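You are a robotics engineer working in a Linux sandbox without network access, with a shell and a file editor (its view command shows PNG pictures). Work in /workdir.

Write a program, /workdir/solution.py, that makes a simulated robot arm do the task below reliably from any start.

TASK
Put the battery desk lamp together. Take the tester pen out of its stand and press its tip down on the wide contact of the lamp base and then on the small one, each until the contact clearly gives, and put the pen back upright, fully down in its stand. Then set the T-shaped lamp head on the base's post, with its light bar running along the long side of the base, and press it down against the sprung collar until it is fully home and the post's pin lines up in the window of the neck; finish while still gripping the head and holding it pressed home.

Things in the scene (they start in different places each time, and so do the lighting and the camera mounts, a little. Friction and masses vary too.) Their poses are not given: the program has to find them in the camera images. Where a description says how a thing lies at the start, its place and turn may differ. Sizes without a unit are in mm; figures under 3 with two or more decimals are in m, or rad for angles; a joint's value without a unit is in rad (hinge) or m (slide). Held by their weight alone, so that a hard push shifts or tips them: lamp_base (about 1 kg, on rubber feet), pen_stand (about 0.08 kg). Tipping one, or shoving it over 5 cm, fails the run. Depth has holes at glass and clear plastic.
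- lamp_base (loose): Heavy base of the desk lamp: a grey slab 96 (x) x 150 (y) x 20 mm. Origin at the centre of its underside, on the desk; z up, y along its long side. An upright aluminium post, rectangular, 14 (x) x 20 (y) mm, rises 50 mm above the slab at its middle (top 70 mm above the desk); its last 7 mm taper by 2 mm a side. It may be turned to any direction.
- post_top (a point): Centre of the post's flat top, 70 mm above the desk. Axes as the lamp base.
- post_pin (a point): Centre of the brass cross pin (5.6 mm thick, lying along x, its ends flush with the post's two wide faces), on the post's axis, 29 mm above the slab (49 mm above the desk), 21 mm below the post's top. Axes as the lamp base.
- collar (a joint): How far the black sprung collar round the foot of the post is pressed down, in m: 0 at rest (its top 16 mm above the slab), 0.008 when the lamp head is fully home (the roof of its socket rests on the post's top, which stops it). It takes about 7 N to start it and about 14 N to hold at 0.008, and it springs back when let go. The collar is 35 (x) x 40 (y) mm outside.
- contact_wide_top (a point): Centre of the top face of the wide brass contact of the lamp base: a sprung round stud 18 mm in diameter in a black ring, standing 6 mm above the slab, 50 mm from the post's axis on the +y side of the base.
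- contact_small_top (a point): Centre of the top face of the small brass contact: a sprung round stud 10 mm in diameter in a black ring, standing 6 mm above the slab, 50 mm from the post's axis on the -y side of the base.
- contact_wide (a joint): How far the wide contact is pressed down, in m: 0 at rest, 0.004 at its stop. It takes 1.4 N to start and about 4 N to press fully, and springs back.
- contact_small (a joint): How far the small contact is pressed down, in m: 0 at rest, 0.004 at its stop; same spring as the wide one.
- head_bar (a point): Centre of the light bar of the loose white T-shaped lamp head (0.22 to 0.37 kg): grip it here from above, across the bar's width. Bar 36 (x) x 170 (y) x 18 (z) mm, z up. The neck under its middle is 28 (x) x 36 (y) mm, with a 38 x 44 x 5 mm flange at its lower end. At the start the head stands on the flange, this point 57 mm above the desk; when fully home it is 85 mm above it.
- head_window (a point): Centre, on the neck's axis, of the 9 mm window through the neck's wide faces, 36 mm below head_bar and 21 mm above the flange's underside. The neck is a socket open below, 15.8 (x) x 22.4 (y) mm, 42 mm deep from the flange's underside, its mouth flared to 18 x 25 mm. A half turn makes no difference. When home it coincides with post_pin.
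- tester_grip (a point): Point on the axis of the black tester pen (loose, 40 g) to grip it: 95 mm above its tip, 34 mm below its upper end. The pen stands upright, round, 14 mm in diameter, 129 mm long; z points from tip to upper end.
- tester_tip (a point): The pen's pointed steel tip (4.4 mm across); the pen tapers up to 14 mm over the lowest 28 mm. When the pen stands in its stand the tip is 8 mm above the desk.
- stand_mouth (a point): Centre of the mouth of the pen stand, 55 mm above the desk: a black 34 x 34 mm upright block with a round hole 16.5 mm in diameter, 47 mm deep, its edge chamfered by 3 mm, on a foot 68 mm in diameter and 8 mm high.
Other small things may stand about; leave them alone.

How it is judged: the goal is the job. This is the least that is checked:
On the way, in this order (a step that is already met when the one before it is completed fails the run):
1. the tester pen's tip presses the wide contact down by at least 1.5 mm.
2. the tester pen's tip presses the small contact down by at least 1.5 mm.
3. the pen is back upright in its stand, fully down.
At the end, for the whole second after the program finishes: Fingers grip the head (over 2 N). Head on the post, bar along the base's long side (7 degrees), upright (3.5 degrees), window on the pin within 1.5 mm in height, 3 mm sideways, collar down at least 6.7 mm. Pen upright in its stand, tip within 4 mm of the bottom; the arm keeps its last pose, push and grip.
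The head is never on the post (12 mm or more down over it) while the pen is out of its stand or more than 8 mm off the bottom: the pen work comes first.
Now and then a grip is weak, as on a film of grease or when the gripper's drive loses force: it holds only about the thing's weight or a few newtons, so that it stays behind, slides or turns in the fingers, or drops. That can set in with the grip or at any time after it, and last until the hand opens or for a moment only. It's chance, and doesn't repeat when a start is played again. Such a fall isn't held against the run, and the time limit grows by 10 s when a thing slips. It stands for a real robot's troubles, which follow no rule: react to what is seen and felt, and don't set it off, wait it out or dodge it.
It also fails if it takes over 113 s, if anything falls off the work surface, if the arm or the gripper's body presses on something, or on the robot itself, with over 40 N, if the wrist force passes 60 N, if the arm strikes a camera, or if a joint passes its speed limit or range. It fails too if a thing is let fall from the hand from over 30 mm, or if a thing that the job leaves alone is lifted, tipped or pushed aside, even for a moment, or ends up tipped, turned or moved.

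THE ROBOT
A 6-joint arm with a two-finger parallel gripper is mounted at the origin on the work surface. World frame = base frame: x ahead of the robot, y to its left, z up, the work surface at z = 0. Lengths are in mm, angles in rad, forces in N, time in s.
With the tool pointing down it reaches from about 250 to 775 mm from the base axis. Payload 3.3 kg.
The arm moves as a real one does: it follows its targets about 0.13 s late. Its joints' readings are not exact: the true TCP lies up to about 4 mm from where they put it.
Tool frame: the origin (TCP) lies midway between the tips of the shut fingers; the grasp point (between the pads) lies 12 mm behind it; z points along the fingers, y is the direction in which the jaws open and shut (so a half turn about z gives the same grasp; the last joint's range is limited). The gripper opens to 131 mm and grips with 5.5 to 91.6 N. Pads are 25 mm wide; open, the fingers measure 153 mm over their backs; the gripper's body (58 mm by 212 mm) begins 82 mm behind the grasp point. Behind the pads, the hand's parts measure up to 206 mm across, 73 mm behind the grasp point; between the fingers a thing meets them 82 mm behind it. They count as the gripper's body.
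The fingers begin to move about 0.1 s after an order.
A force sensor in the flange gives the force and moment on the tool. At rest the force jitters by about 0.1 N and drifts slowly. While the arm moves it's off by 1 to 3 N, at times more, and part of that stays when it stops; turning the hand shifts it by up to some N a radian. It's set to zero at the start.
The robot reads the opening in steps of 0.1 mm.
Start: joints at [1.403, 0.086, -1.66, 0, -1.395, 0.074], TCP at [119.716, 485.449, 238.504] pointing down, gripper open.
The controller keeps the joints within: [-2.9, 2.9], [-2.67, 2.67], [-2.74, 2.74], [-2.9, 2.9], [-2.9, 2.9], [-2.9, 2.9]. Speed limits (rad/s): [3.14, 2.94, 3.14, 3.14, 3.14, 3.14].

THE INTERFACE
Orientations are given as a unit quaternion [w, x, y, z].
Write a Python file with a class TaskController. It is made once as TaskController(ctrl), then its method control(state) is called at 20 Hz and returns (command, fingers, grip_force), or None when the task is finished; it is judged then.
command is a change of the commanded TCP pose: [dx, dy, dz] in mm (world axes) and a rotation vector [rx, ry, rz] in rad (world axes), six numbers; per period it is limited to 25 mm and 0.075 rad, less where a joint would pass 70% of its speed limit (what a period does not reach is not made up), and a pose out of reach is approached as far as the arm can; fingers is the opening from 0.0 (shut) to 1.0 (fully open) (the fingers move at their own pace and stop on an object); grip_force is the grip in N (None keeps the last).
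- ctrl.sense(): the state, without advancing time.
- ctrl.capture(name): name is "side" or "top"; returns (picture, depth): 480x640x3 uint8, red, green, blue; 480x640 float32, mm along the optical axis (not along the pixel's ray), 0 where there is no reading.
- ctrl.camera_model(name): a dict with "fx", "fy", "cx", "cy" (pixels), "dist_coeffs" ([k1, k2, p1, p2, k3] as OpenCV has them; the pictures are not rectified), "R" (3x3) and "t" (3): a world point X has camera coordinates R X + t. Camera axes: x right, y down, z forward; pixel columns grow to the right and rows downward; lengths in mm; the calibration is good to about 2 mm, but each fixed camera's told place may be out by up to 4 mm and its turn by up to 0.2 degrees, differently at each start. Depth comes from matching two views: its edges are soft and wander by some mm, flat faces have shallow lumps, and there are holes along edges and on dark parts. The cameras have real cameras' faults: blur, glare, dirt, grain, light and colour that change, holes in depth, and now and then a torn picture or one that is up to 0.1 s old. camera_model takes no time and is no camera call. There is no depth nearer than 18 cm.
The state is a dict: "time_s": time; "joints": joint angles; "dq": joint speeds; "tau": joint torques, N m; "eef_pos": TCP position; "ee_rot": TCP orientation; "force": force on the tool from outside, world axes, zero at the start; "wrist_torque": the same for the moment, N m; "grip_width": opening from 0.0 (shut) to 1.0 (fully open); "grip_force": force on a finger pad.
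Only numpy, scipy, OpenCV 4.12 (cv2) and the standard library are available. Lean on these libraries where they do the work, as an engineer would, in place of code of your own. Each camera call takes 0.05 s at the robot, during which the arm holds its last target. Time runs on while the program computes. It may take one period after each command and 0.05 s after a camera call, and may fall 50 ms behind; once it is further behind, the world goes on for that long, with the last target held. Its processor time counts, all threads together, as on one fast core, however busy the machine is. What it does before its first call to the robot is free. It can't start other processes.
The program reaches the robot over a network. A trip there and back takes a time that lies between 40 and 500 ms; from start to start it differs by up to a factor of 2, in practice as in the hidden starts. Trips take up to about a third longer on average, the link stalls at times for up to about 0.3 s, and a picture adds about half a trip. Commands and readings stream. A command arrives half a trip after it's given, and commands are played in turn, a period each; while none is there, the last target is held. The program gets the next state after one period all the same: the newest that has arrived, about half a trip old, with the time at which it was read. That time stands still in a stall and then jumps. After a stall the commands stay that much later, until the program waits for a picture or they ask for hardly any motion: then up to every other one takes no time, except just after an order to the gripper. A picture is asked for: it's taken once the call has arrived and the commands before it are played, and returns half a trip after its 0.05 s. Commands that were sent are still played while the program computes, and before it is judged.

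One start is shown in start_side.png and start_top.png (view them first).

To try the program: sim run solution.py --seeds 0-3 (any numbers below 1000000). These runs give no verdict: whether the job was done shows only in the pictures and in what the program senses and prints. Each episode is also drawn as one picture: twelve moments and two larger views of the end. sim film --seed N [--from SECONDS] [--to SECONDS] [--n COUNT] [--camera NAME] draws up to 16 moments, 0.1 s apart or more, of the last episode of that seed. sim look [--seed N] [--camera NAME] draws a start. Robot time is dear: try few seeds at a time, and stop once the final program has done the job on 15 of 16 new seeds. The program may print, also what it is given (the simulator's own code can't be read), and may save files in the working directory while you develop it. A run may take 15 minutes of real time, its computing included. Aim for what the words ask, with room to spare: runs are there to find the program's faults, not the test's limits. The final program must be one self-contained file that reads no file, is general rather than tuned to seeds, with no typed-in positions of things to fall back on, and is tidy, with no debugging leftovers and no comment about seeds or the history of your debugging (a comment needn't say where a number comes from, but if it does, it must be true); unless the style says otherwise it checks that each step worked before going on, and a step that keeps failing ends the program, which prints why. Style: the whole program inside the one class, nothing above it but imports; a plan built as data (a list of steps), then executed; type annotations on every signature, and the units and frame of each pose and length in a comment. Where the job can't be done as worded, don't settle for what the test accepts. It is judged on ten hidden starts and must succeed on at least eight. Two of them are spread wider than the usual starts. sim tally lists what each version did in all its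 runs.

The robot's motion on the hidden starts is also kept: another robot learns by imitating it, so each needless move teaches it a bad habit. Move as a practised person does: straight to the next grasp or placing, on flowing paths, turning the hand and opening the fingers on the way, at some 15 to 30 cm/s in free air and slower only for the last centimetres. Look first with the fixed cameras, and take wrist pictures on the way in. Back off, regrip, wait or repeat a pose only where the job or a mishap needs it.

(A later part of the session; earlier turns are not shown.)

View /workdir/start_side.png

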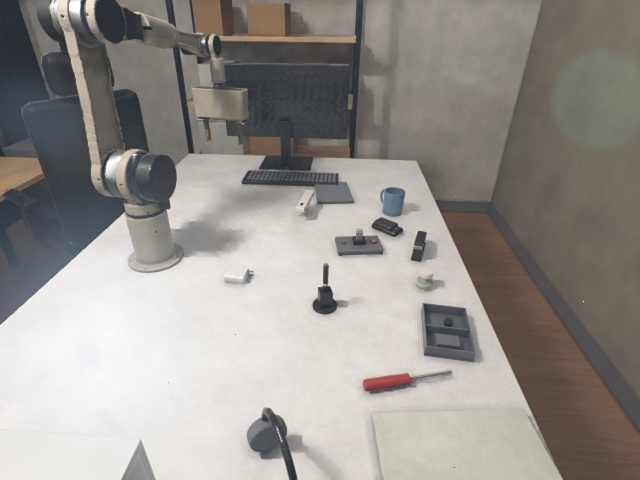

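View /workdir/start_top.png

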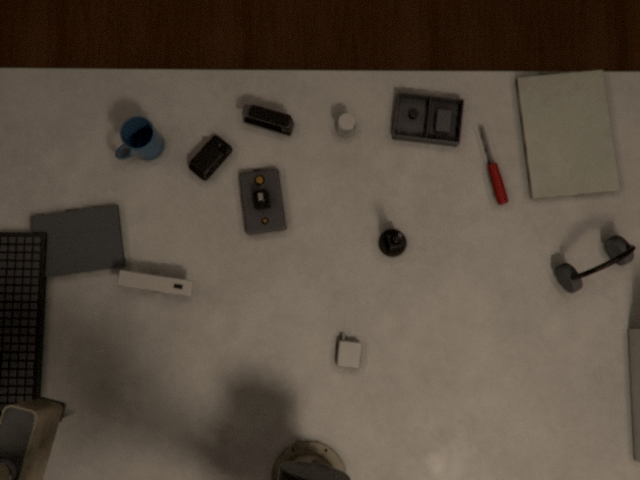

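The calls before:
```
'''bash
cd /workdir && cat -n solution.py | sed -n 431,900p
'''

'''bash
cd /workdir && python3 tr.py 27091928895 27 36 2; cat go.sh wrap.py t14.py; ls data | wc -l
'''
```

```text
   431	    def _is_over(self, pose: np.ndarray, margin: float) -> bool:
   432	        """Whether the hand is turned like a pose and within `margin` mm of it sideways."""
   433	        return bool(np.linalg.norm(self.pose[:2] - pose[:2]) < margin and np.abs(self.pose[3:] - pose[3:]).max() < 0.2)
   434	
   435	    # ------------------------------------------------------------------ motion
   436	
   437	    def _command(self, pose: np.ndarray) -> np.ndarray:
   438	        turn = (self._orientation(pose) * self._orientation(self.pose).inv()).as_rotvec()
   439	        command = np.concatenate([pose[:3] - self.pose[:3], turn])
   440	        self.pose = pose.copy()
   441	        return command
   442	
   443	    def _width(self) -> float:
   444	        return self.state["grip_width"] * self.FULL_OPENING
   445	
   446	    def _grip_is_weak(self) -> bool:
   447	        return self.state["grip_force"] < 0.8 * self.grip
   448	
   449	    def _check_grip(self) -> None:
   450	        """A weak grip calls for a fresh one; a head well on its way gets that on the post."""
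   451	        if self.held_width is None:
   452	            return
   453	        if self._width() < self.held_width - 4:
   454	            self.held_width = None
   455	            raise self.Mishap("it slipped out of the fingers")
   456	        if self._grip_is_weak() and not self.slipped:
   457	            self.slipped = True
   458	            print('weak', self.state['time_s'], self.state['grip_force'])
   459	            if self.held_width == self.PEN_WIDTH or np.linalg.norm(self.pose[:2] - self.gripped_at[:2]) < 40:
   460	                raise self.Mishap("the grip went weak")
   461	
   462	    def _wait(self, seconds: float) -> Motion:
   463	        for _ in range(round(seconds / self.PERIOD)):
   464	            yield np.zeros(6)
   465	
   466	    def _settle(self) -> Motion:
   467	        """Lets the arm come to rest, then takes stock of where it is and what it holds."""
   468	        yield from self._wait(self.LAG + 0.1)
   469	        measured = self._measured_pose()
   470	        if np.linalg.norm(measured[:3] - self.pose[:3]) > 5 and np.abs(self.state["dq"]).max() < 0.01:
   471	            self.pose = measured  # the controller cut a command short
   472	        if self.held_width is not None and self._width() < self.held_width - 4:
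   473	            self.held_width = None
   474	
   475	    def _move(self, route: Route) -> Motion:
   476	        """Follows a route without stopping at its corners, which are rounded off."""
   477	        poses = np.array([self.pose] + [pose for pose, _ in route])
   478	        legs = np.abs(np.diff(poses, axis=0))
   479	        durations = np.max([np.linalg.norm(legs[:, :3], axis=1) / [speed for _, speed in route],
   480	                            np.hypot(legs[:, 3] / self.TURN_RATE, legs[:, 4] / self.TILT_RATE)], axis=0)
   481	        knots = np.concatenate([[0.0], np.cumsum(durations + 1e-6)])
   482	        window = np.hanning(10)[1:-1]
   483	        times = np.arange(2 - len(window), knots[-1] / self.PERIOD + len(window)) * self.PERIOD
   484	        path = [np.convolve(np.interp(times, knots, axis), window / window.sum(), "valid") for axis in poses.T]
   485	        for pose in np.transpose(path):
   486	            stride = pose - self.pose
   487	            yield self._command(pose)
   488	            try:
   489	                self._check_grip()
   490	            except self.Mishap:
   491	                for share in (0.7, 0.4, 0.15):  # brake, so as not to shake the thing out
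   492	                    yield self._command(self.pose + share * stride)
   493	                raise
   494	
   495	    def _obstacles(self) -> np.ndarray:
   496	        """Points (desk frame, mm) on top of everything that is not in the hand."""
   497	        pen_held = self.held_width == self.PEN_WIDTH
   498	        points = [[*self.base[:2], self.POST_TOP], [*self.stand, self.STAND_MOUTH if pen_held else self.PEN_TOP]]
   499	        if self.held_width != self.BAR_WIDTH:
   500	            points += [[*(self.head[:2] + along * self._axes(self.head[2])[0]), self.head_level + self.BAR_TOP]
   501	                       for along in range(-85, 86, 10)]
   502	        return np.vstack([self.clutter, points])
   503	
   504	    def _travel(self, goal: np.ndarray, leave: float, arrive: float) -> Motion:
   505	        """Rises by at least `leave` mm, crosses on the lowest arch that clears everything, and
   506	        comes down the last `arrive` mm to the goal pose."""
   507	        first, last = self.pose + [0, 0, leave, 0, 0], goal + [0, 0, arrive, 0, 0]
   508	        arch = np.linspace(first, last, 21)
   509	        points = self._obstacles()
   510	        gaps = np.linalg.norm(arch[:, None, :2] - points[:, :2], axis=2)
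   511	        near = 24.0 if self.held_width == self.PEN_WIDTH else 50.0  # mm round the low end
   512	        overhang = 80.0 if self.held_width == self.PEN_WIDTH else 48.0  # mm up to the bar or the hand
   513	        tops = np.where(gaps < near, points[:, 2], np.where(gaps < 110, points[:, 2] - overhang, 0.0))
   514	        arch[:, 2] = np.maximum(arch[:, 2], self.reach + tops.max(axis=1) + self.CLEARANCE)
   515	        outline = np.vstack([np.column_stack([np.arange(21), arch[:, 2]]), [[0, -1], [20, -1]]])
   516	        corners = arch[np.sort([index for index in ConvexHull(outline).vertices if index < 21])]
   517	        speed = self.LADEN if self.held_width == self.BAR_WIDTH else self.TRAVEL
   518	        route = [(corners[0], self.APPROACH)] + [(corner, speed) for corner in corners[1:]]
   519	        if corners[0, 2] > self.pose[2] + 10:  # the elbow starts late, so a lift is aimed a little outward
   520	            outward = self.pose[:2] / np.linalg.norm(self.pose[:2])
   521	            route.insert(0, (self.pose + [*(self.LIFT_LEAD * outward), 3, 0, 0], 25.0))
   522	        yield from self._move(route + [(goal + [0, 0, min(arrive, 12.0), 0, 0], self.APPROACH), (goal, 60.0)])
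   523	
   524	    def _feel_down(self, legs: list[tuple[float, float]], clear: float, floor: float, push: float,
   525	                   ease: bool = True) -> Motion:
   526	        """Lowers the hand through legs of (arm frame z, mm/s) and creeps on from there until it
   527	        pushes with `push` N or is down at z = `floor`; `ease` takes back the commands' overshoot.
   528	        Above z = `clear` nothing should touch, and the force sensor is zeroed. A held head is
   529	        let follow the post sideways. Returns rows of (z, upward force)."""
   530	        trace, idle, speed = [], [], self.CREEP
   531	        outward = self.pose[:2] / np.linalg.norm(self.pose[:2])
   532	        while True:
   533	            self._check_grip()
   534	            position = self.state["eef_pos"]
   535	            if position[2] > clear:
   536	                idle.append(self.state["force"])
   537	                self.tare = np.median(idle[-9:], axis=0)
   538	            force = self.state["force"] - self.tare
   539	            trace.append((position[2], force[2]))
   540	            pose = self.pose.copy()
   541	            depth = self.SAG + (push + 2) / self.STIFFNESS  # of the target under the TCP, to keep up the push
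   542	            if force[2] > push and (position[2] < clear or force[2] > 5):
   543	                if ease:
   544	                    pose[2] += np.clip(position[2] - depth - pose[2], 0.0, 0.7 * speed * self.LAG)
   545	                    yield self._command(pose)
   546	                return np.array(trace)
   547	            if position[2] < floor or pose[2] < floor - 10:
   548	                return np.array(trace)
   549	            level, speed = next((leg for leg in legs if pose[2] > leg[0] + 1e-6), (-np.inf, self.CREEP))
   550	            ahead = position[2] - pose[2] > speed * self.LAG + depth  # the arm is held up, or its readings are
   551	            pose[2] = max(level, pose[2] - (self.CREEP if ahead else speed) * self.PERIOD)
   552	            if self.held_width == self.BAR_WIDTH and position[2] < clear and np.linalg.norm(force[:2]) > 1.5:
   553	                relaxed = position[:2] - self.SPLAY * force[2] * outward + 0.04 * force[:2]
   554	                pose[:2] += 0.25 * (relaxed - pose[:2])
   555	            yield self._command(pose)
   556	
   557	    def _close_on(self, width: float, reach: float) -> Motion:
   558	        """Shuts the fingers on a thing `width` mm wide whose low end is `reach` mm below the TCP."""
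   559	        self.opening, shut = 0.0, 0
   560	        for _ in range(40):
   561	            yield np.zeros(6)
   562	            shut += self._width() < width + 1
   563	            if shut > 5 or (shut and not self._grip_is_weak()):
   564	                break
   565	        if abs(self._width() - width) > 3:
   566	            raise self.Mishap(f"the fingers stopped at {self._width():.0f} mm, not {width:.0f} mm")
   567	        self.held_width, self.reach, self.gripped_at, self.slipped = width, reach, self.pose.copy(), False
   568	        self._check_grip()
   569	
   570	    def _release(self, opening: float) -> Motion:
   571	        width, self.held_width = self._width(), None
   572	        self.opening, self.reach, self.in_hand = opening, 0.0, np.zeros(2)
   573	        for _ in range(30):
   574	            yield np.zeros(6)
   575	            if self._width() > min(width + 1, opening - 3) and self.state["grip_force"] < 0.5:
   576	                return
   577	        raise self.Mishap("the fingers did not open")
   578	
   579	    # ------------------------------------------------------------------ vision
   580	
   581	    def _view(self, name: str) -> View:
   582	        picture, depth = self.ctrl.capture(name)
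   583	        self.state = self.ctrl.sense()
   584	        camera = self.ctrl.camera_model(name)
   585	        rows, columns = np.indices(depth.shape)
   586	        up = camera["R"][:, 2]
   587	        slope = (columns - camera["cx"]) / camera["fx"] * up[0] + (rows - camera["cy"]) / camera["fy"] * up[1] + up[2]
   588	        height = (slope * depth - camera["t"] @ up).astype(np.float32)
   589	        valid = (depth > 0).astype(np.float32)
   590	        height -= np.median(height[(np.abs(height) < 25) & (depth > 0)])
   591	        height = cv2.GaussianBlur(height * valid, (0, 0), 1.2) / (cv2.GaussianBlur(valid, (0, 0), 1.2) + 1e-6)
   592	        return self.View(camera, picture.astype(np.float32), height)
   593	
   594	    @staticmethod
   595	    def _sample(view: View, image: np.ndarray, points: np.ndarray) -> np.ndarray:
   596	        """Values of one of a view's images at a 2-D array of world points (mm)."""
   597	        camera = view.camera
   598	        local = points @ camera["R"].T + camera["t"]
   599	        x, y = local[..., 0] / local[..., 2], local[..., 1] / local[..., 2]
   600	        k1, k2, p1, p2, k3 = camera["dist_coeffs"]
   601	        r2 = x * x + y * y
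   602	        gain = 1 + r2 * (k1 + r2 * (k2 + r2 * k3))
   603	        columns = camera["fx"] * (x * gain + 2 * p1 * x * y + p2 * (r2 + 2 * x * x)) + camera["cx"]
   604	        rows = camera["fy"] * (y * gain + 2 * p2 * x * y + p1 * (r2 + 2 * y * y)) + camera["cy"]
   605	        return cv2.remap(image, columns.astype(np.float32), rows.astype(np.float32), cv2.INTER_CUBIC,
   606	                         borderMode=cv2.BORDER_REPLICATE)
   607	
   608	    @staticmethod
   609	    def _lattice(half: tuple[float, float], step: float) -> list[np.ndarray]:
   610	        """Coordinates (mm) of a lattice about the origin."""
   611	        return np.meshgrid(*(np.arange(-size, size + step / 2, step) for size in half), indexing="ij")
   612	
   613	    def _patch(self, view: View, image: np.ndarray, centre: np.ndarray, z: float, yaw: float,
   614	               half: tuple[float, float], step: float) -> np.ndarray:
   615	        """An image mapped onto a level rectangle at height z; axis 0 runs along the yaw."""
   616	        flat = np.dstack(self._lattice(half, step)) @ self._axes(yaw) + centre
   617	        return self._sample(view, image, np.dstack([flat, np.full(flat.shape[:2], z)]))
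   618	
   619	    def _grid(self) -> tuple[np.ndarray, np.ndarray]:
   620	        x, y = self._lattice(self.GRID_HALF, self.GRID_STEP)
   621	        return x + self.GRID_CENTRE[0], y + self.GRID_CENTRE[1]
   622	
   623	    def _grid_map(self, view: View, image: np.ndarray, z: float) -> np.ndarray:
   624	        return self._patch(view, image, np.array(self.GRID_CENTRE), z, 0.0, self.GRID_HALF, self.GRID_STEP)
   625	
   626	    @staticmethod
   627	    def _contrast(image: np.ndarray, distance: np.ndarray, border: float) -> np.ndarray:
   628	        """Mean inside a shape (signed distance < 0) less the mean of its border, everywhere."""
   629	        inside, around = distance < 0, (distance >= 0) & (distance < border)
   630	        return cv2.filter2D(image.astype(np.float32), -1, inside / inside.sum() - around / around.sum())
   631	
   632	    @staticmethod
   633	    def _box(a: np.ndarray, b: np.ndarray, half: tuple[float, float], yaw: float = 0.0) -> np.ndarray:
   634	        """Signed distance (mm) from a rectangle about the origin."""
   635	        along, across = a * np.cos(yaw) + b * np.sin(yaw), b * np.cos(yaw) - a * np.sin(yaw)
   636	        return np.maximum(np.abs(along) - half[0], np.abs(across) - half[1])
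   637	
   638	    def _best_in_reach(self, scores: np.ndarray, least: float, name: str) -> tuple[int, np.ndarray]:
   639	        """Layer and desk frame xy of the best score in a stack of grid maps."""
   640	        x, y = self._grid()
   641	        scores = np.where((np.hypot(x, y) > 220) & (np.hypot(x, y) < 800), scores, -np.inf)
   642	        layer, row, column = np.unravel_index(scores.argmax(), scores.shape)
   643	        if scores.max() < least:
   644	            raise self.Mishap(f"the {name} is not to be seen")
   645	        return layer, np.array([x[row, column], y[row, column]])
   646	
   647	    def _fit_mark(self, view: View, guess: np.ndarray, z: float, yaw: float,
   648	                  half: tuple[float, float], radii: tuple[float, ...]) -> np.ndarray:
   649	        """Desk frame xy of a mark at height z: a rectangle of half sizes `half`, grown by each
   650	        of `radii` into nested shapes whose colours are fitted along with the place."""
   651	        window = (half[0] + radii[-1] + 5, half[1] + radii[-1] + 5)
   652	        a, b = (axis.ravel() for axis in self._lattice(window, 1.0))
   653	        pixels = self._patch(view, view.colour, guess, z, yaw, window, 1.0).reshape(-1, 3)
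   654	
   655	        def misfit(p: np.ndarray) -> np.ndarray:
   656	            distance = np.hypot(np.maximum(np.abs(a - p[0]) - half[0], 0), np.maximum(np.abs(b - p[1]) - half[1], 0))
   657	            basis = np.column_stack([np.ones_like(a), a, b] + [np.tanh((distance - r) / p[2]) for r in radii])
< truncated lines 228-246 >
... = self._contrast(brass, radius - 8, 6), self._contrast(brass, radius - 4.5, 5.5)
   677	        pairs = []
   678	        for heading in (yaws[layer] + np.arange(-0.3, 0.3, 0.02)[:, None] + [0, np.pi]).ravel():
   679	            i, j = np.round(self.CONTACT_OFFSET * self._axes(heading)[0]).astype(int)
   680	            score = wide[65 + i:96 + i, 65 + j:96 + j] + small[65 - i:96 - i, 65 - j:96 - j]
   681	            pairs.append((score.max(), *np.unravel_index(score.argmax(), score.shape), i, j))
   682	        _, row, column, i, j = max(pairs)
   683	        centre += [row - 15, column - 15]
   684	        wide = self._fit_mark(view, centre + [i, j], self.CONTACT_TOP, 0.0, (0, 0), (9, 12))
   685	        small = self._fit_mark(view, centre - [i, j], self.CONTACT_TOP, 0.0, (0, 0), (5, 8))
   686	        if abs(np.linalg.norm(wide - small) - 2 * self.CONTACT_OFFSET) > 2:
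   687	            raise self.Mishap("the contacts are not as far apart as they should be")
   688	        return np.array([*(wide + small) / 2, np.arctan2(*(wide - small)[::-1])])
   689	
   690	    def _find_stand(self, view: View) -> np.ndarray:
   691	        """Desk frame xy of the stand with the pen in it."""
   692	        discs = []
   693	        for guess in self._stand_candidates(view, None):
   694	            with suppress(self.Mishap):
   695	                discs.append(self._fit_stand(view, guess))
   696	                if self._pen_stands(view, discs[-1]):
   697	                    return discs[-1]
   698	        if not discs:
   699	            raise self.Mishap("the pen stand is not to be seen")
   700	        return discs[0]  # the depth may have a hole where the black pen is
   701	
   702	    def _stand_candidates(self, view: View, near: np.ndarray | None) -> list[np.ndarray]:
   703	        """Desk frame xy of dark discs with something tall on them, the likeliest first; if `near`
   704	        is given, only of those close to it."""
   705	        radius = np.hypot(*self._lattice((60, 60), self.GRID_STEP))
   706	        shade = np.log(self._grid_map(view, view.colour.mean(axis=2), 8.0).clip(0) + 8)
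   707	        tall = np.clip(self._grid_map(view, view.height, self.STAND_MOUTH) / self.STAND_MOUTH, 0, 1)
   708	        score = 2 * self._contrast(-shade, radius - 33, 13).clip(0, 0.5) + self._contrast(tall, radius - 18, 42)
   709	        places, found = np.dstack(self._grid()), []
   710	        if near is not None:
   711	            score[np.linalg.norm(places - near, axis=2) > 50] = 0
   712	        for _ in range(4):
   713	            found.append(self._best_in_reach(score[None], 0.0, "pen stand")[1])
   714	            score[np.linalg.norm(places - found[-1], axis=2) < 40] = 0
   715	        return found
   716	
   717	    def _fit_stand(self, view: View, centre: np.ndarray) -> np.ndarray:
   718	        """Desk frame xy of the stand near a guess: a circle fitted to the rim of its foot."""
   719	        grey = view.colour.mean(axis=2)
   720	        angles = np.linspace(0, 2 * np.pi, 72, endpoint=False)
   721	        spokes = np.column_stack([np.cos(angles), np.sin(angles)])
   722	
   723	        def misfit(circle: np.ndarray, rim: np.ndarray) -> np.ndarray:
   724	            return np.linalg.norm(rim - circle[:2], axis=1) - circle[2]
   725	
   726	        for radii in (np.arange(22, 46, 0.25), np.arange(29, 39, 0.25)):
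   727	            flat = centre + spokes[:, None] * radii[:, None]
   728	            profiles = self._sample(view, grey, np.dstack([flat, np.full(flat.shape[:2], 5.0)]))
   729	            edges = ndimage.gaussian_filter1d(profiles, 4, axis=1, order=1, mode="nearest").argmax(axis=1)
   730	            fit = optimize.least_squares(misfit, [*centre, 34.0], loss="cauchy", f_scale=0.5,
   731	                                         args=(centre + spokes * radii[edges, None],))
   732	            centre = fit.x[:2]
   733	        if abs(fit.x[2] - 34) > 2 or np.mean(np.abs(fit.fun) < 1) < 0.5:
   734	            raise self.Mishap("the pen stand's foot is not clear")
   735	        return centre
   736	
   737	    def _find_head(self, view: View) -> tuple[np.ndarray, float]:
   738	        """[x, y, heading] in the desk frame, and the height (mm) of what the head stands on:
   739	        the bar is found by height, then placed by its switch and its long edges."""
   740	        height = self._grid_map(view, view.height, self.BAR_TOP)
   741	        a, b = self._lattice((108, 108), self.GRID_STEP)
   742	        yaws = np.linspace(0, np.pi, 36, endpoint=False)
   743	        bar = [self._contrast((height > 42) & (height < 115), self._box(a, b, (85, 18), yaw), 14) for yaw in yaws]
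   744	        layer, centre = self._best_in_reach(np.array(bar), 0.45, "lamp head")
   745	        yaw = yaws[layer]
   746	        ridge = self._patch(view, view.height, centre, self.BAR_TOP, yaw, (64, 8), 4.0).max(axis=1)
   747	        levels = np.array([0.0, self.SLAB_TOP, self.FLANGE_ON_COLLAR])
   748	        level = levels[np.abs(levels + self.BAR_TOP - np.median(ridge)).argmin()]
   749	        top = level + self.BAR_TOP
   750	        if np.median(np.abs(ridge - top)) > 9:
   751	            raise self.Mishap("the head is not standing upright")
   752	        eye = -view.camera["R"].T @ view.camera["t"]
   753	        centre += (eye[:2] - centre) * level / (eye[2] - self.BAR_TOP)
   754	
   755	        grey = self._patch(view, view.colour.mean(axis=2), centre, top, yaw, (85, 20), 1.0)
   756	        dark = self._contrast(-grey, self._box(*self._lattice((16, 12), 1.0), (9, 4.5)), 6)
   757	        a, b = self._lattice((85, 20), 1.0)
   758	        best = np.where((np.abs(np.abs(a) - self.SWITCH_OFFSET) < 20) & (np.abs(b) < 13), dark, -np.inf).argmax()
   759	        switch = centre + np.array([a.flat[best], b.flat[best]]) @ self._axes(yaw)
   760	        yaw += np.pi * (a.flat[best] < 0)
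   761	        switch = self._fit_mark(view, switch, top, yaw, (8, 3), (2,))
   762	
   763	        yaws = yaw + np.arange(-0.15, 0.15, 0.004)
   764	        centres = [switch - self.SWITCH_OFFSET * self._axes(yaw)[0] for yaw in yaws]
   765	        sharpness = []
   766	        for centre, yaw in zip(centres, yaws):
   767	            strip = self._patch(view, view.colour, centre, top, yaw, (80, 20), 2.0)
   768	            sharpness.append(np.sqrt(np.linalg.norm(strip[:, [2, -1]] - strip[:, [0, -3]], axis=2)).mean())
   769	        best = ndimage.gaussian_filter1d(sharpness, 2).argmax()
   770	        return np.array([*centres[best], yaws[best]]), level
   771	
   772	    def _pen_stands(self, view: View, stand: np.ndarray) -> bool:
   773	        """Whether the top view has something taller than the stand over its desk frame xy."""
   774	        return bool(self._patch(view, view.height, stand, 120.0, 0.0, (14, 14), 2.0).max() > self.STAND_MOUTH + 8)
   775	
   776	    def _pen_shows(self) -> bool:
   777	        """Whether a new side view shows the pen in its stand."""
   778	        return self._sight_pen(np.array([*self.stand, self.PEN_TOP]), 0.16)[2] > max(0.25, 0.6 * self.pen_contrast)
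   779	
   780	    def _bar_has_sunk(self, view: View) -> bool:
   781	        """Whether the top view shows the ends of the held bar lower than they were gripped."""
   782	        top = self.pose[2] - self.reach + self.BAR_TOP
   783	        rise = self._patch(view, view.height, self.pose[:2] + self.shift, top, self.pose[3], (76, 8), 2.0) - top
   784	        ends = rise[(np.abs(self._lattice((76, 8), 2.0)[0]) > 44) & (rise > -35) & (rise < 12)]
   785	        print('bar', len(ends), np.median(ends) if len(ends) else 0)
   786	        return len(ends) > 30 and np.median(ends) < -8
   787	
   788	    def _sight_pen(self, start: np.ndarray, most_lean: float) -> tuple[float, float, float]:
   789	        """Looks from the side for the pen as a dark line running down from a desk frame point.
   790	        Returns its x offset there (mm), its lean towards +x on the way down, and its contrast."""
   791	        view = self._view("side")
   792	        shade = np.log(view.colour.mean(axis=2) + 8)
   793	        offsets, down = np.arange(-28, 28.1, 0.5), np.arange(10.0, 56.0, 2.0)[:, None]
   794	        lines = []
   795	        for lean in np.arange(-most_lean, most_lean + 0.001, 0.015):
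   796	            x = start[0] + offsets + down * np.tan(lean)
   797	            strip = self._sample(view, shade, np.dstack(np.broadcast_arrays(x, start[1], start[2] - down)))
   798	            core, flank = (ndimage.uniform_filter1d(strip, size, axis=1) for size in (27, 15))
   799	            darkness = (np.minimum(flank[:, :-48], flank[:, 48:]) - core[:, 24:-24]).mean(axis=0)
   800	            lines.append((darkness.max(), offsets[24 + darkness.argmax()], lean))
   801	        contrast, offset, lean = max(lines)
   802	        return offset, lean, contrast
   803	
   804	    def _find_lying_pen(self, view: View) -> tuple[np.ndarray, float, float]:
   805	        """Tip (desk frame xy), heading from tip to upper end, and the height (mm) of what it lies
   806	        on, of a fallen pen: a dark rod that the first view did not have."""
   807	        darkened = np.log((self.first_view.colour.mean(axis=2) + 8) / (view.colour.mean(axis=2) + 8))
   808	        a, b = self._lattice((60, 60), self.GRID_STEP)
   809	        yaws = np.linspace(0, np.pi, 36, endpoint=False)
   810	        flat = self._grid_map(view, darkened, 7.0)
   811	        layer, centre = self._best_in_reach(
   812	            np.array([self._contrast(flat, self._box(a, b, (46, 6), yaw), 10) for yaw in yaws]), 0.2, "pen")
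   813	        on_base = self._box(*(centre - self.base[:2]), (75, 48), self.base[2]) < 0
   814	        level = self.SLAB_TOP if on_base else 0.0
   815	
   816	        along, across = self._lattice((75, 14), 1.0)
   817	        from_tip = along + 65
   818	        inside = (from_tip > 0) & (from_tip < 129) & (np.abs(across) < np.interp(from_tip, [0, 28], [2.2, 7]))
   819	        blackness = np.interp(from_tip, [30, 34, 64, 67, 70, 73], [0.55, 1, 1, 0.3, 0.3, 1])  # cone, white band
   820	        template = cv2.GaussianBlur((inside * blackness).astype(np.float32), (0, 0), 1.5)
   821	        fits = []
   822	        for heading in (yaws[layer] + np.arange(-0.14, 0.141, 0.02)[:, None] + [0, np.pi]).ravel():
   823	            patch = self._patch(view, darkened, centre, level + 7, heading, (115, 24), 1.0)
   824	            _, score, _, (column, row) = cv2.minMaxLoc(cv2.matchTemplate(patch, template, cv2.TM_CCOEFF_NORMED))
   825	            fits.append((score, heading, row - 40 - 65, column - 10))
   826	        print('lying', centre, max(fits), max(f[0] for f in fits[::2]), max(f[0] for f in fits[1::2]))
   827	        _, heading, *tip = max(fits)
   828	        return centre + tip @ self._axes(heading), heading, level
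   829	
   830	    def _find_lying_head(self, view: View) -> tuple[np.ndarray, float]:
   831	        """Window (desk frame xy) and heading from it to the bar, of a head that lies on its side."""
   832	        neck_top = 33.0  # mm above the desk
   833	        height = self._grid_map(view, view.height, neck_top)
   834	        a, b = self._lattice((108, 108), self.GRID_STEP)
   835	        headings = np.linspace(0, 2 * np.pi, 72, endpoint=False)
   836	        scores = []
   837	        for heading in headings:
   838	            x, y = 36 * self._axes(heading)[0]  # the bar's centre from the window, mm
   839	            tee = np.minimum(self._box(a, b, (23, 18), heading), self._box(a - x, b - y, (9, 85), heading))
   840	            scores.append(self._contrast((height > 20) & (height < 50), tee, 12))
   841	        layer, centre = self._best_in_reach(np.array(scores), 0.5, "lamp head, standing or on its side,")
   842	        a, b = self._lattice((18, 18), 1.0)
   843	        grey = self._patch(view, view.colour.mean(axis=2), centre, neck_top, 0.0, (18, 18), 1.0)
   844	        best = np.where(np.hypot(a, b) < 12, self._contrast(-grey, np.hypot(a, b) - 4, 5), -np.inf).argmax()
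   845	        return centre + [a.flat[best], b.flat[best]], headings[layer]
   846	
   847	    def _locate_hand(self, view: View) -> None:
   848	        """Measures the shift between the frames from the hand's grey plate in its beige rim."""
   849	        pose, half, step = self._measured_pose(), (48.0, 124.0), 0.5
   850	        z = pose[2] + self.PLATE_HEIGHT
   851	        colour = self._patch(view, view.colour, pose[:2], z, pose[3], half, step)
   852	        unhidden = self._patch(view, view.height, pose[:2], z, pose[3], half, step) < z + 45
   853	        a, b = self._lattice(half, step)
   854	        plate = unhidden & (np.abs(a) < 14) & (np.abs(b) > 50) & (np.abs(b) < 90)
   855	        warm, cool = colour[..., 0] + 0.5 * colour[..., 1], colour[..., 2] + 1
   856	        beige = (warm - np.median(warm[plate] / cool[plate]) * cool) / np.median(warm[plate])
   857	        offset, shifts = np.zeros(2), np.arange(-14, 14.1, step)
   858	        quality = np.zeros(2)
   859	        for axis in (0, 1, 0, 1):
   860	            along = np.abs((b[0] - offset[1], a[:, 0] - offset[0])[axis])
   861	            straight = (along > 40) & (along < 88) if axis == 0 else along < 14
   862	            slope = ndimage.gaussian_filter1d(ndimage.uniform_filter1d(beige, 15, axis=1 - axis), 1.5, axis=axis, order=1)
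   863	            slope, seen = (np.moveaxis(image, axis, 0)[:, straight] for image in (slope, unhidden))
   864	            score = np.zeros(len(shifts))
   865	            for side in (-1, 1):
   866	                edge = len(slope) // 2 + side * round(self.PLATE_HALF[axis] / step)
   867	                rise = side * slope[edge + np.round(shifts / step).astype(int)][:, seen[edge + round(offset[axis] / step)]]
   868	                score += (rise / (np.abs(rise).max(axis=0) + 0.002)).sum(axis=1) / max(rise.shape[1], 30)
   869	            peak = (score > 0.8 * score.max()) & (np.abs(shifts - shifts[score.argmax()]) < 2)
   870	            offset[axis] = np.average(shifts[peak], weights=score[peak] - 0.8 * score.max())
   871	            quality[axis] = score.max()
   872	        raw = offset @ self._axes(pose[3])
   873	        self.shift_doubt += 2.0 * np.eye(2)  # the shift varies a little over the desk
   874	        for direction, measured, clearness in zip(self._axes(pose[3]), offset, quality):
   875	            spread = direction @ self.shift_doubt @ direction + 1.2 / max(clearness, 0.01) ** 2
   876	            surprise = measured - direction @ self.shift
   877	            if clearness > 0.35 and surprise ** 2 < 9 * spread:  # Kalman update, one axis at a time
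   878	                gain = self.shift_doubt @ direction / spread
   879	                self.shift = self.shift + gain * surprise
   880	                self.shift_doubt -= np.outer(gain, gain) * spread
   881	        print('hand', raw.round(1), quality.round(2))
```

```text
27.08 mount_head>feel_down [642.46 -27.18  89.00] [642.73 -27.10  97.47] [ 2.00 -0.75 -3.02] [-0.27 -0.15  0.04] 35.7 45.0
27.18 mount_head>feel_down [642.53 -27.17  87.00] [642.73 -27.09  95.49] [ 2.28 -1.37 -2.30] [-0.30 -0.20  0.05] 35.7 45.0
27.28 mount_head>feel_down [642.63 -27.16  85.00] [642.73 -27.08  93.49] [ 2.43 -1.19 -2.87] [-0.34 -0.24  0.02] 35.7 45.0
27.38 mount_head>feel_down [642.67 -27.16  83.00] [642.71 -27.10  91.50] [ 2.75 -1.33 -2.22] [-0.38 -0.26  0.03] 35.7 45.0
27.48 mount_head>feel_down [642.70 -27.16  81.00] [642.72 -27.10  89.49] [ 2.89 -1.49 -2.40] [-0.41 -0.31  0.04] 35.7 45.0
27.58 mount_head>feel_down [642.71 -27.16  79.00] [642.73 -27.11  87.48] [ 2.85 -1.36 -2.28] [-0.41 -0.30  0.03] 35.7 45.0
27.68 mount_head>feel_down [642.74 -27.16  77.00] [642.75 -27.11  85.43] [ 2.72 -1.31 -2.21] [-0.38 -0.29  0.03] 35.7 45.0
27.78 mount_head>feel_down [642.74 -27.17  75.00] [642.79 -27.10  83.41] [ 2.74 -1.54 -1.87] [-0.40 -0.28  0.05] 35.7 45.0
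27.88 mount_head>feel_down [642.76 -27.16  73.00] [642.78 -27.09  81.40] [ 2.70 -1.41 -2.85] [-0.38 -0.29  0.04] 35.7 45.0
27.98 mount_head>feel_down [642.79 -27.16  71.00] [642.80 -27.10  79.41] [ 3.11 -1.68 -2.43] [-0.37 -0.26  0.03] 35.7 45.0
28.07 press_head>feel_down [642.79 -27.16  69.60] [642.88 -27.08  78.27] [ 0.22 -0.44  4.64] [-0.16  0.32  0.04] 35.7 45.0
28.18 press_head>feel_down [642.51 -27.12  68.76] [642.90 -27.10  76.42] [-0.14 -0.34  5.93] [-0.07  0.52  0.03] 35.7 45.0
28.28 press_head>feel_down [642.30 -27.09  68.46] [642.92 -27.09  74.47] [-1.03 -0.21  7.92] [-0.04  0.61  0.06] 35.7 45.0
28.38 press_head>feel_down [642.11 -27.07  68.16] [642.96 -27.09  72.81] [-1.87 -0.31  9.33] [-0.02  0.72  0.03] 35.7 45.0
28.48 press_head>feel_down [641.97 -27.05  67.86] [642.93 -27.10  71.48] [-0.98  0.37 10.53] [-0.01  0.73  0.05] 35.7 45.0
28.58 press_head>feel_down [641.62 -27.04  67.56] [642.94 -27.10  71.15] [-2.53  0.36 17.99] [0.09 1.07 0.05] 35.7 45.0
28.68 press_head>feel_down [641.49 -27.02  67.26] [643.00 -27.09  71.04] [ 0.70  0.47 11.90] [-0.02  0.35  0.05] 35.9 5.0
28.78 press_head>feel_down [641.72 -27.05  66.96] [642.68 -27.09  69.14] [ 2.12 -1.66  0.83] [-0.25 -0.13  0.06] 35.9 0.8
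28.88 press_head>feel_down [641.92 -27.12  66.66] [642.50 -27.14  68.47] [ 4.02 -2.36  2.57] [-0.47 -0.40  0.04] 36.1 1.5
28.98 press_head>feel_down [641.97 -27.18  66.36] [642.51 -27.18  68.26] [ 4.66 -3.14  4.72] [-0.70 -0.55  0.01] 35.2 45.0
29.08 press_head>feel_down [641.98 -27.22  66.06] [642.48 -27.16  68.03] [ 5.03 -3.50  5.14] [-0.77 -0.70  0.05] 35.2 45.0
29.18 press_head>feel_down [641.99 -27.24  65.76] [642.49 -27.15  68.01] [ 5.20 -3.59  4.77] [-0.77 -0.71  0.02] 35.2 45.0
29.28 press_head>feel_down [641.99 -27.26  65.46] [642.46 -27.17  67.78] [ 5.42 -3.54  5.32] [-0.82 -0.79  0.01] 35.2 45.0
29.38 regrip_on_post>release [641.99 -27.26  65.46] [642.47 -27.14  67.35] [ 5.28 -3.55  5.83] [-0.79 -0.74  0.02] 35.2 45.0
29.48 regrip_on_post>release [641.99 -27.26  65.46] [642.51 -27.15  67.10] [ 5.18 -3.38  5.99] [-0.74 -0.64  0.02] 35.2 45.0
29.58 regrip_on_post>release [641.99 -27.26  65.46] [642.51 -27.15  66.88] [ 4.69 -3.18  5.78] [-0.72 -0.57  0.04] 35.2 45.0
29.68 regrip_on_post>move [641.99 -27.26  65.51] [642.38 -27.07  66.60] [ 1.71 -0.39  1.41] [0.05 0.07 0.07] 36.9 0.0
29.78 regrip_on_post>move [641.99 -27.26  66.32] [641.25 -27.07  65.32] [ 1.76 -0.10  0.10] [-0.01  0.07  0.05] 46.4 0.0
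29.88 regrip_on_post>move [641.99 -27.26  68.75] [640.92 -27.11  64.85] [ 1.71 -0.23  0.48] [-0.01  0.06  0.05] 47.8 0.0
29.98 regrip_on_post>move [641.99 -27.26  72.42] [640.92 -27.09  64.82] [ 1.24 -0.15  0.22] [-0.01  0.04  0.04] 48.0 0.0
30.08 regrip_on_post>move [641.99 -27.26  75.76] [640.90 -27.10  64.81] [ 1.49 -0.20  0.52] [-0.01  0.05  0.04] 48.0 0.0
30.18 regrip_on_post>move [641.99 -27.26  77.56] [640.91 -27.10  64.84] [ 1.51 -0.25  0.73] [0.01 0.04 0.05] 48.0 0.0
30.28 regrip_on_post>move [641.99 -27.26  77.99] [640.28 -27.10  64.84] [ 1.71 -0.16  0.56] [-0.00  0.04  0.05] 48.0 0.0
30.38 egrip_on_post>close_on [641.99 -27.26  78.00] [639.02 -27.11  67.34] [1.47 0.18 0.15] [-0.02  0.09  0.07] 48.0 0.0
30.48 egrip_on_post>close_on [641.99 -27.26  78.00] [640.56 -27.11  72.70] [ 1.42 -0.04  0.54] [-0.00  0.05  0.05] 48.0 0.0
30.58 egrip_on_post>close_on [641.99 -27.26  78.00] [641.79 -27.09  76.56] [ 1.83 -0.24  0.68] [-0.02  0.04  0.04] 48.0 0.0
30.68 egrip_on_post>close_on [641.99 -27.26  78.00] [641.97 -27.07  77.82] [1.71 0.07 0.04] [-0.01  0.06  0.05] 48.0 0.0
30.78 egrip_on_post>close_on [641.99 -27.26  78.00] [641.84 -27.07  77.92] [ 1.67 -0.31 -0.22] [0.01 0.06 0.03] 38.5 0.0
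30.88 press_head>feel_down [641.98 -27.25  76.60] [642.08 -27.15  78.13] [ 2.33 -1.24 -1.88] [-0.25 -0.10  0.04] 35.7 45.0
30.98 press_head>feel_down [642.00 -27.24  75.20] [642.08 -27.18  78.15] [ 2.36 -1.31 -2.25] [-0.23 -0.11  0.04] 35.7 45.0
31.08 press_head>feel_down [642.05 -27.22  73.80] [642.10 -27.12  78.17] [ 2.52 -1.44 -2.64] [-0.25 -0.11  0.05] 35.7 45.0
31.18 press_head>feel_down [642.05 -27.21  72.40] [642.09 -27.15  78.14] [ 2.26 -1.54 -2.25] [-0.24 -0.10  0.04] 35.7 45.0
31.28 press_head>feel_down [642.06 -27.21  71.00] [642.10 -27.16  78.16] [ 2.40 -1.29 -2.12] [-0.24 -0.11  0.05] 35.7 45.0
31.38 press_head>feel_down [642.06 -27.21  69.60] [642.08 -27.16  78.15] [ 2.22 -1.18 -2.42] [-0.24 -0.12  0.04] 35.7 45.0
31.48 press_head>feel_down [642.06 -27.21  68.75] [642.85 -27.11  78.14] [ 0.66 -0.32 -0.32] [0.00 0.29 0.05] 35.7 45.0
31.58 press_head>feel_down [642.51 -27.16  68.45] [643.94 -27.12  77.28] [-0.59 -0.34  4.98] [-0.02  0.54  0.04] 35.7 45.0
31.68 press_head>feel_down [642.79 -27.15  68.15] [643.91 -27.12  74.85] [ 0.69 -1.33  6.34] [-0.10  0.22  0.04] 35.7 45.0
31.78 press_head>feel_down [642.79 -27.15  67.85] [643.92 -27.11  73.06] [ 0.78 -0.86  7.94] [-0.11  0.16  0.03] 35.7 45.0
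31.88 press_head>feel_down [642.79 -27.15  67.55] [643.94 -27.13  72.37] [ 0.68 -0.76  8.37] [-0.12  0.25  0.05] 35.7 45.0
31.98 press_head>feel_down [642.79 -27.15  67.25] [643.95 -27.12  71.75] [ 0.83 -0.48  8.67] [-0.13  0.17  0.02] 35.7 45.0
32.08 press_head>feel_down [642.79 -27.15  66.95] [643.95 -27.14  71.22] [ 0.99 -1.12  9.69] [-0.15  0.16  0.05] 35.7 45.0
32.18 press_head>feel_down [642.79 -27.15  66.65] [643.96 -27.15  70.94] [ 0.26 -0.87  9.57] [-0.13  0.24  0.04] 35.7 45.0
32.28 press_head>feel_down [642.79 -27.15  66.35] [644.00 -27.12  70.75] [ 0.31 -0.65  9.92] [-0.10  0.35  0.04] 35.7 45.0
32.38 press_head>feel_down [642.83 -27.14  66.05] [644.02 -27.13  70.55] [-0.02 -0.66  9.80] [-0.12  0.41  0.03] 35.7 45.0
32.48 press_head>feel_down [642.87 -27.12  65.75] [644.07 -27.12  70.36] [-0.49 -0.62 10.28] [-0.13  0.48  0.05] 35.7 45.0
32.58 press_head>feel_down [642.92 -27.12  65.45] [644.14 -27.13  70.16] [-1.03 -0.61 10.29] [-0.11  0.54  0.05] 35.7 45.0
32.68 press_head>feel_down [642.96 -27.11  65.15] [644.20 -27.12  69.97] [-0.98 -0.52 10.52] [-0.04  0.58  0.06] 35.7 45.0
32.77 press_head>feel_down [643.05 -27.08  64.85] [644.30 -27.09  69.75] [-0.59  0.37  9.90] [0.13 0.56 0.08] 35.7 45.0
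32.88 press_head>feel_down [643.12 -27.05  64.55] [644.38 -27.10  69.45] [-0.84  0.77 10.33] [0.24 0.57 0.06] 35.7 45.0
32.98 press_head>feel_down [643.18 -27.01  64.25] [644.46 -27.02  69.17] [-1.04  0.70 10.74] [0.21 0.58 0.05] 35.7 45.0
33.08 press_head>feel_down [643.26 -26.96  63.95] [644.55 -26.99  68.91] [-0.98  1.20 10.49] [0.27 0.58 0.07] 35.7 45.0
33.18 press_head>feel_down [643.33 -26.91  63.65] [644.61 -26.93  68.59] [-0.82  1.43 10.42] [0.31 0.57 0.06] 35.7 45.0
33.28 press_head>feel_down [643.40 -26.87  63.35] [644.66 -26.93  68.27] [-0.46  1.74 10.91] [0.36 0.58 0.06] 35.7 45.0
33.38 press_head>feel_down [643.45 -26.84  63.05] [644.72 -26.91  67.96] [-0.75  1.33 10.88] [0.38 0.57 0.06] 35.7 45.0
33.48 press_head>feel_down [643.50 -26.80  62.75] [644.77 -26.86  67.64] [-0.81  1.77 10.84] [0.41 0.57 0.05] 35.7 45.0
33.58 regrip_on_post>release [643.53 -26.78  62.60] [644.82 -26.82  67.34] [-1.00  1.84 10.71] [0.43 0.57 0.05] 35.7 45.0
33.68 regrip_on_post>release [643.53 -26.78  62.60] [644.88 -26.81  67.04] [-1.41  2.12 10.79] [0.45 0.60 0.06] 35.7 45.0
33.78 regrip_on_post>release [643.53 -26.78  62.60] [644.92 -26.80  66.74] [-1.05  2.12 10.51] [0.46 0.59 0.06] 35.6 45.0
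33.88 regrip_on_post>release [643.53 -26.78  62.60] [644.96 -26.76  66.44] [-1.01  2.31 10.82] [0.47 0.61 0.06] 35.6 45.0
33.98 regrip_on_post>move [643.53 -26.78  62.89] [645.04 -26.81  65.48] [ 2.35 -0.35  0.47] [-0.04  0.04  0.04] 43.7 0.0
34.08 regrip_on_post>move [643.53 -26.78  64.46] [644.18 -26.82  64.07] [ 1.49 -0.09  0.74] [-0.05  0.07  0.05] 47.5 0.0
34.18 regrip_on_post>move [643.53 -26.78  67.65] [643.72 -26.82  63.38] [ 1.70 -0.21  0.47] [-0.03  0.05  0.07] 48.0 0.0
34.28 regrip_on_post>move [643.53 -26.78  71.58] [643.61 -26.83  63.25] [ 1.69 -0.16  0.70] [-0.03  0.06  0.04] 48.0 0.0
34.38 regrip_on_post>move [643.53 -26.78  75.14] [643.60 -26.83  63.23] [1.53 0.03 0.66] [-0.03  0.05  0.07] 48.0 0.0
34.48 regrip_on_post>move [643.53 -26.78  77.31] [643.62 -26.82  63.25] [ 1.60 -0.24  0.77] [-0.04  0.05  0.06] 48.0 0.0
34.58 regrip_on_post>move [643.53 -26.78  77.96] [642.19 -26.83  63.63] [ 2.06 -0.56 -0.87] [-0.03  0.07  0.06] 48.0 0.0
34.68 egrip_on_post>close_on [643.53 -26.78  78.00] [640.98 -26.83  67.12] [1.64 0.89 0.32] [-0.00  0.08  0.06] 48.0 0.0
34.78 egrip_on_post>close_on [643.53 -26.78  78.00] [642.45 -26.84  72.78] [ 1.55 -0.06  0.38] [0.00 0.06 0.04] 48.0 0.0
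34.88 egrip_on_post>close_on [643.53 -26.78  78.00] [643.48 -26.81  76.64] [ 1.64 -0.32  1.31] [0.00 0.04 0.05] 48.0 0.0
34.98 egrip_on_post>close_on [643.53 -26.78  78.00] [643.55 -26.82  77.86] [ 1.35 -0.12 -0.09] [-0.01  0.07  0.05] 48.0 0.0
35.08 egrip_on_post>close_on [643.53 -26.78  78.00] [643.38 -26.81  77.95] [ 1.41 -0.06  0.09] [-0.01  0.06  0.05] 38.5 0.0
35.18 press_head>feel_down [643.53 -26.78  76.60] [643.40 -26.82  78.00] [ 1.58 -0.36 -0.87] [-0.04  0.04  0.03] 35.7 45.0
35.28 press_head>feel_down [643.53 -26.78  75.20] [643.40 -26.81  77.99] [ 1.57 -0.35 -1.06] [-0.03  0.04  0.04] 35.7 45.0
35.38 press_head>feel_down [643.53 -26.78  73.80] [643.42 -26.81  78.01] [ 1.75 -0.18 -1.13] [-0.03  0.06  0.05] 35.7 45.0
35.48 press_head>feel_down [643.53 -26.78  72.40] [643.38 -26.82  77.99] [ 1.52 -0.22 -1.24] [-0.04  0.03  0.04] 35.7 45.0
35.58 press_head>feel_down [643.53 -26.78  71.00] [643.40 -26.84  77.99] [ 1.47  0.00 -1.09] [-0.03  0.04  0.03] 35.7 45.0
35.68 press_head>feel_down [643.53 -26.78  69.60] [643.41 -26.78  78.01] [ 1.61 -0.29 -1.84] [-0.09  0.06  0.05] 35.7 45.0
35.78 press_head>feel_down [643.41 -26.78  68.75] [643.76 -26.77  78.02] [-3.39 -1.51  0.98] [-0.32  1.19  0.03] 35.7 45.0
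35.88 press_head>feel_down [643.33 -26.96  68.45] [644.25 -27.19  77.37] [-5.49 -3.19  5.87] [-0.67  1.67  0.04] 35.7 45.0
35.98 press_head>feel_down [643.34 -27.18  68.15] [644.40 -27.37  76.12] [-4.93 -3.57  6.83] [-0.74  1.70  0.01] 35.7 45.0
cat solution.py wrap.py > dev.py; sim run dev.py --seeds $1 2>&1 | grep -v "drawn, picture" | tee -a runs.txt

import pickle as _pk, time as _tm
_Base=TaskController
class _Spy:
    def __init__(s,c,o): s.c=c; s.o=o
    def __getattr__(s,n): return getattr(s.c,n)
    def capture(s,n):
        r=s.c.capture(n); o=s.o
        o.shots.append(dict(name=n,im=r[0],dep=r[1],st=s.c.sense(),i=len(o.log),vars={k:np.copy(v) for k,v in vars(o).items() if isinstance(v,(float,np.ndarray)) and np.size(v)<10})); return r
class TaskController(_Base):
    def __init__(s,c):
        s.log=[]; s.shots=[]; super().__init__(_Spy(c,s)); s.id=_tm.time_ns()//1000%10**11
    def _dump(s):
        _pk.dump(dict(log=s.log,shots=s.shots,m={n:s.ctrl.camera_model(n) for n in('top','side')}),open('data/r%d.pkl'%s.id,'wb')); print('log',s.id)
    def control(s,st):
        try: r=super().control(st)
        except Exception:
            s._dump(); raise
        g=s.commands; names=[]
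        while g is not None and hasattr(g,'gi_code'): names.append(g.gi_code.co_name); g=g.gi_yieldfrom
        s.log.append((st,s.pose.copy(),s.opening,'>'.join(n[1:] for n in names[1:])))
        if r is not None and names[-1]=='_feel_down' and len(s.log)>300 and s.log[-300][3]==s.log[-1][3] and len({x[3] for x in s.log[-300:]})==1: print('STUCK'); r=None
        if r is None: s._dump()
        return r
import pickle,glob,numpy as np,sys
from solution import TaskController as T
class C:
    def __init__(s,m): s.m=m
    def capture(s,n): return s.cur
    def sense(s): return {}
    def camera_model(s,n): return s.m[n]
for a in "26099644827 26098897278 26098682416 26221986455 26221700011".split():
    d=pickle.load(open(f'data/r{a}.pkl','rb')); c=C(d['m']); t=T(c)
    for s in [s for s in d['shots'] if s['name']=='top'][-2:]:
        c.cur=(s['im'],s['dep'])
        try: print(a,t._find_lying_head(t._view('top')))
        except T.Mishap as e: print(e)
50
```

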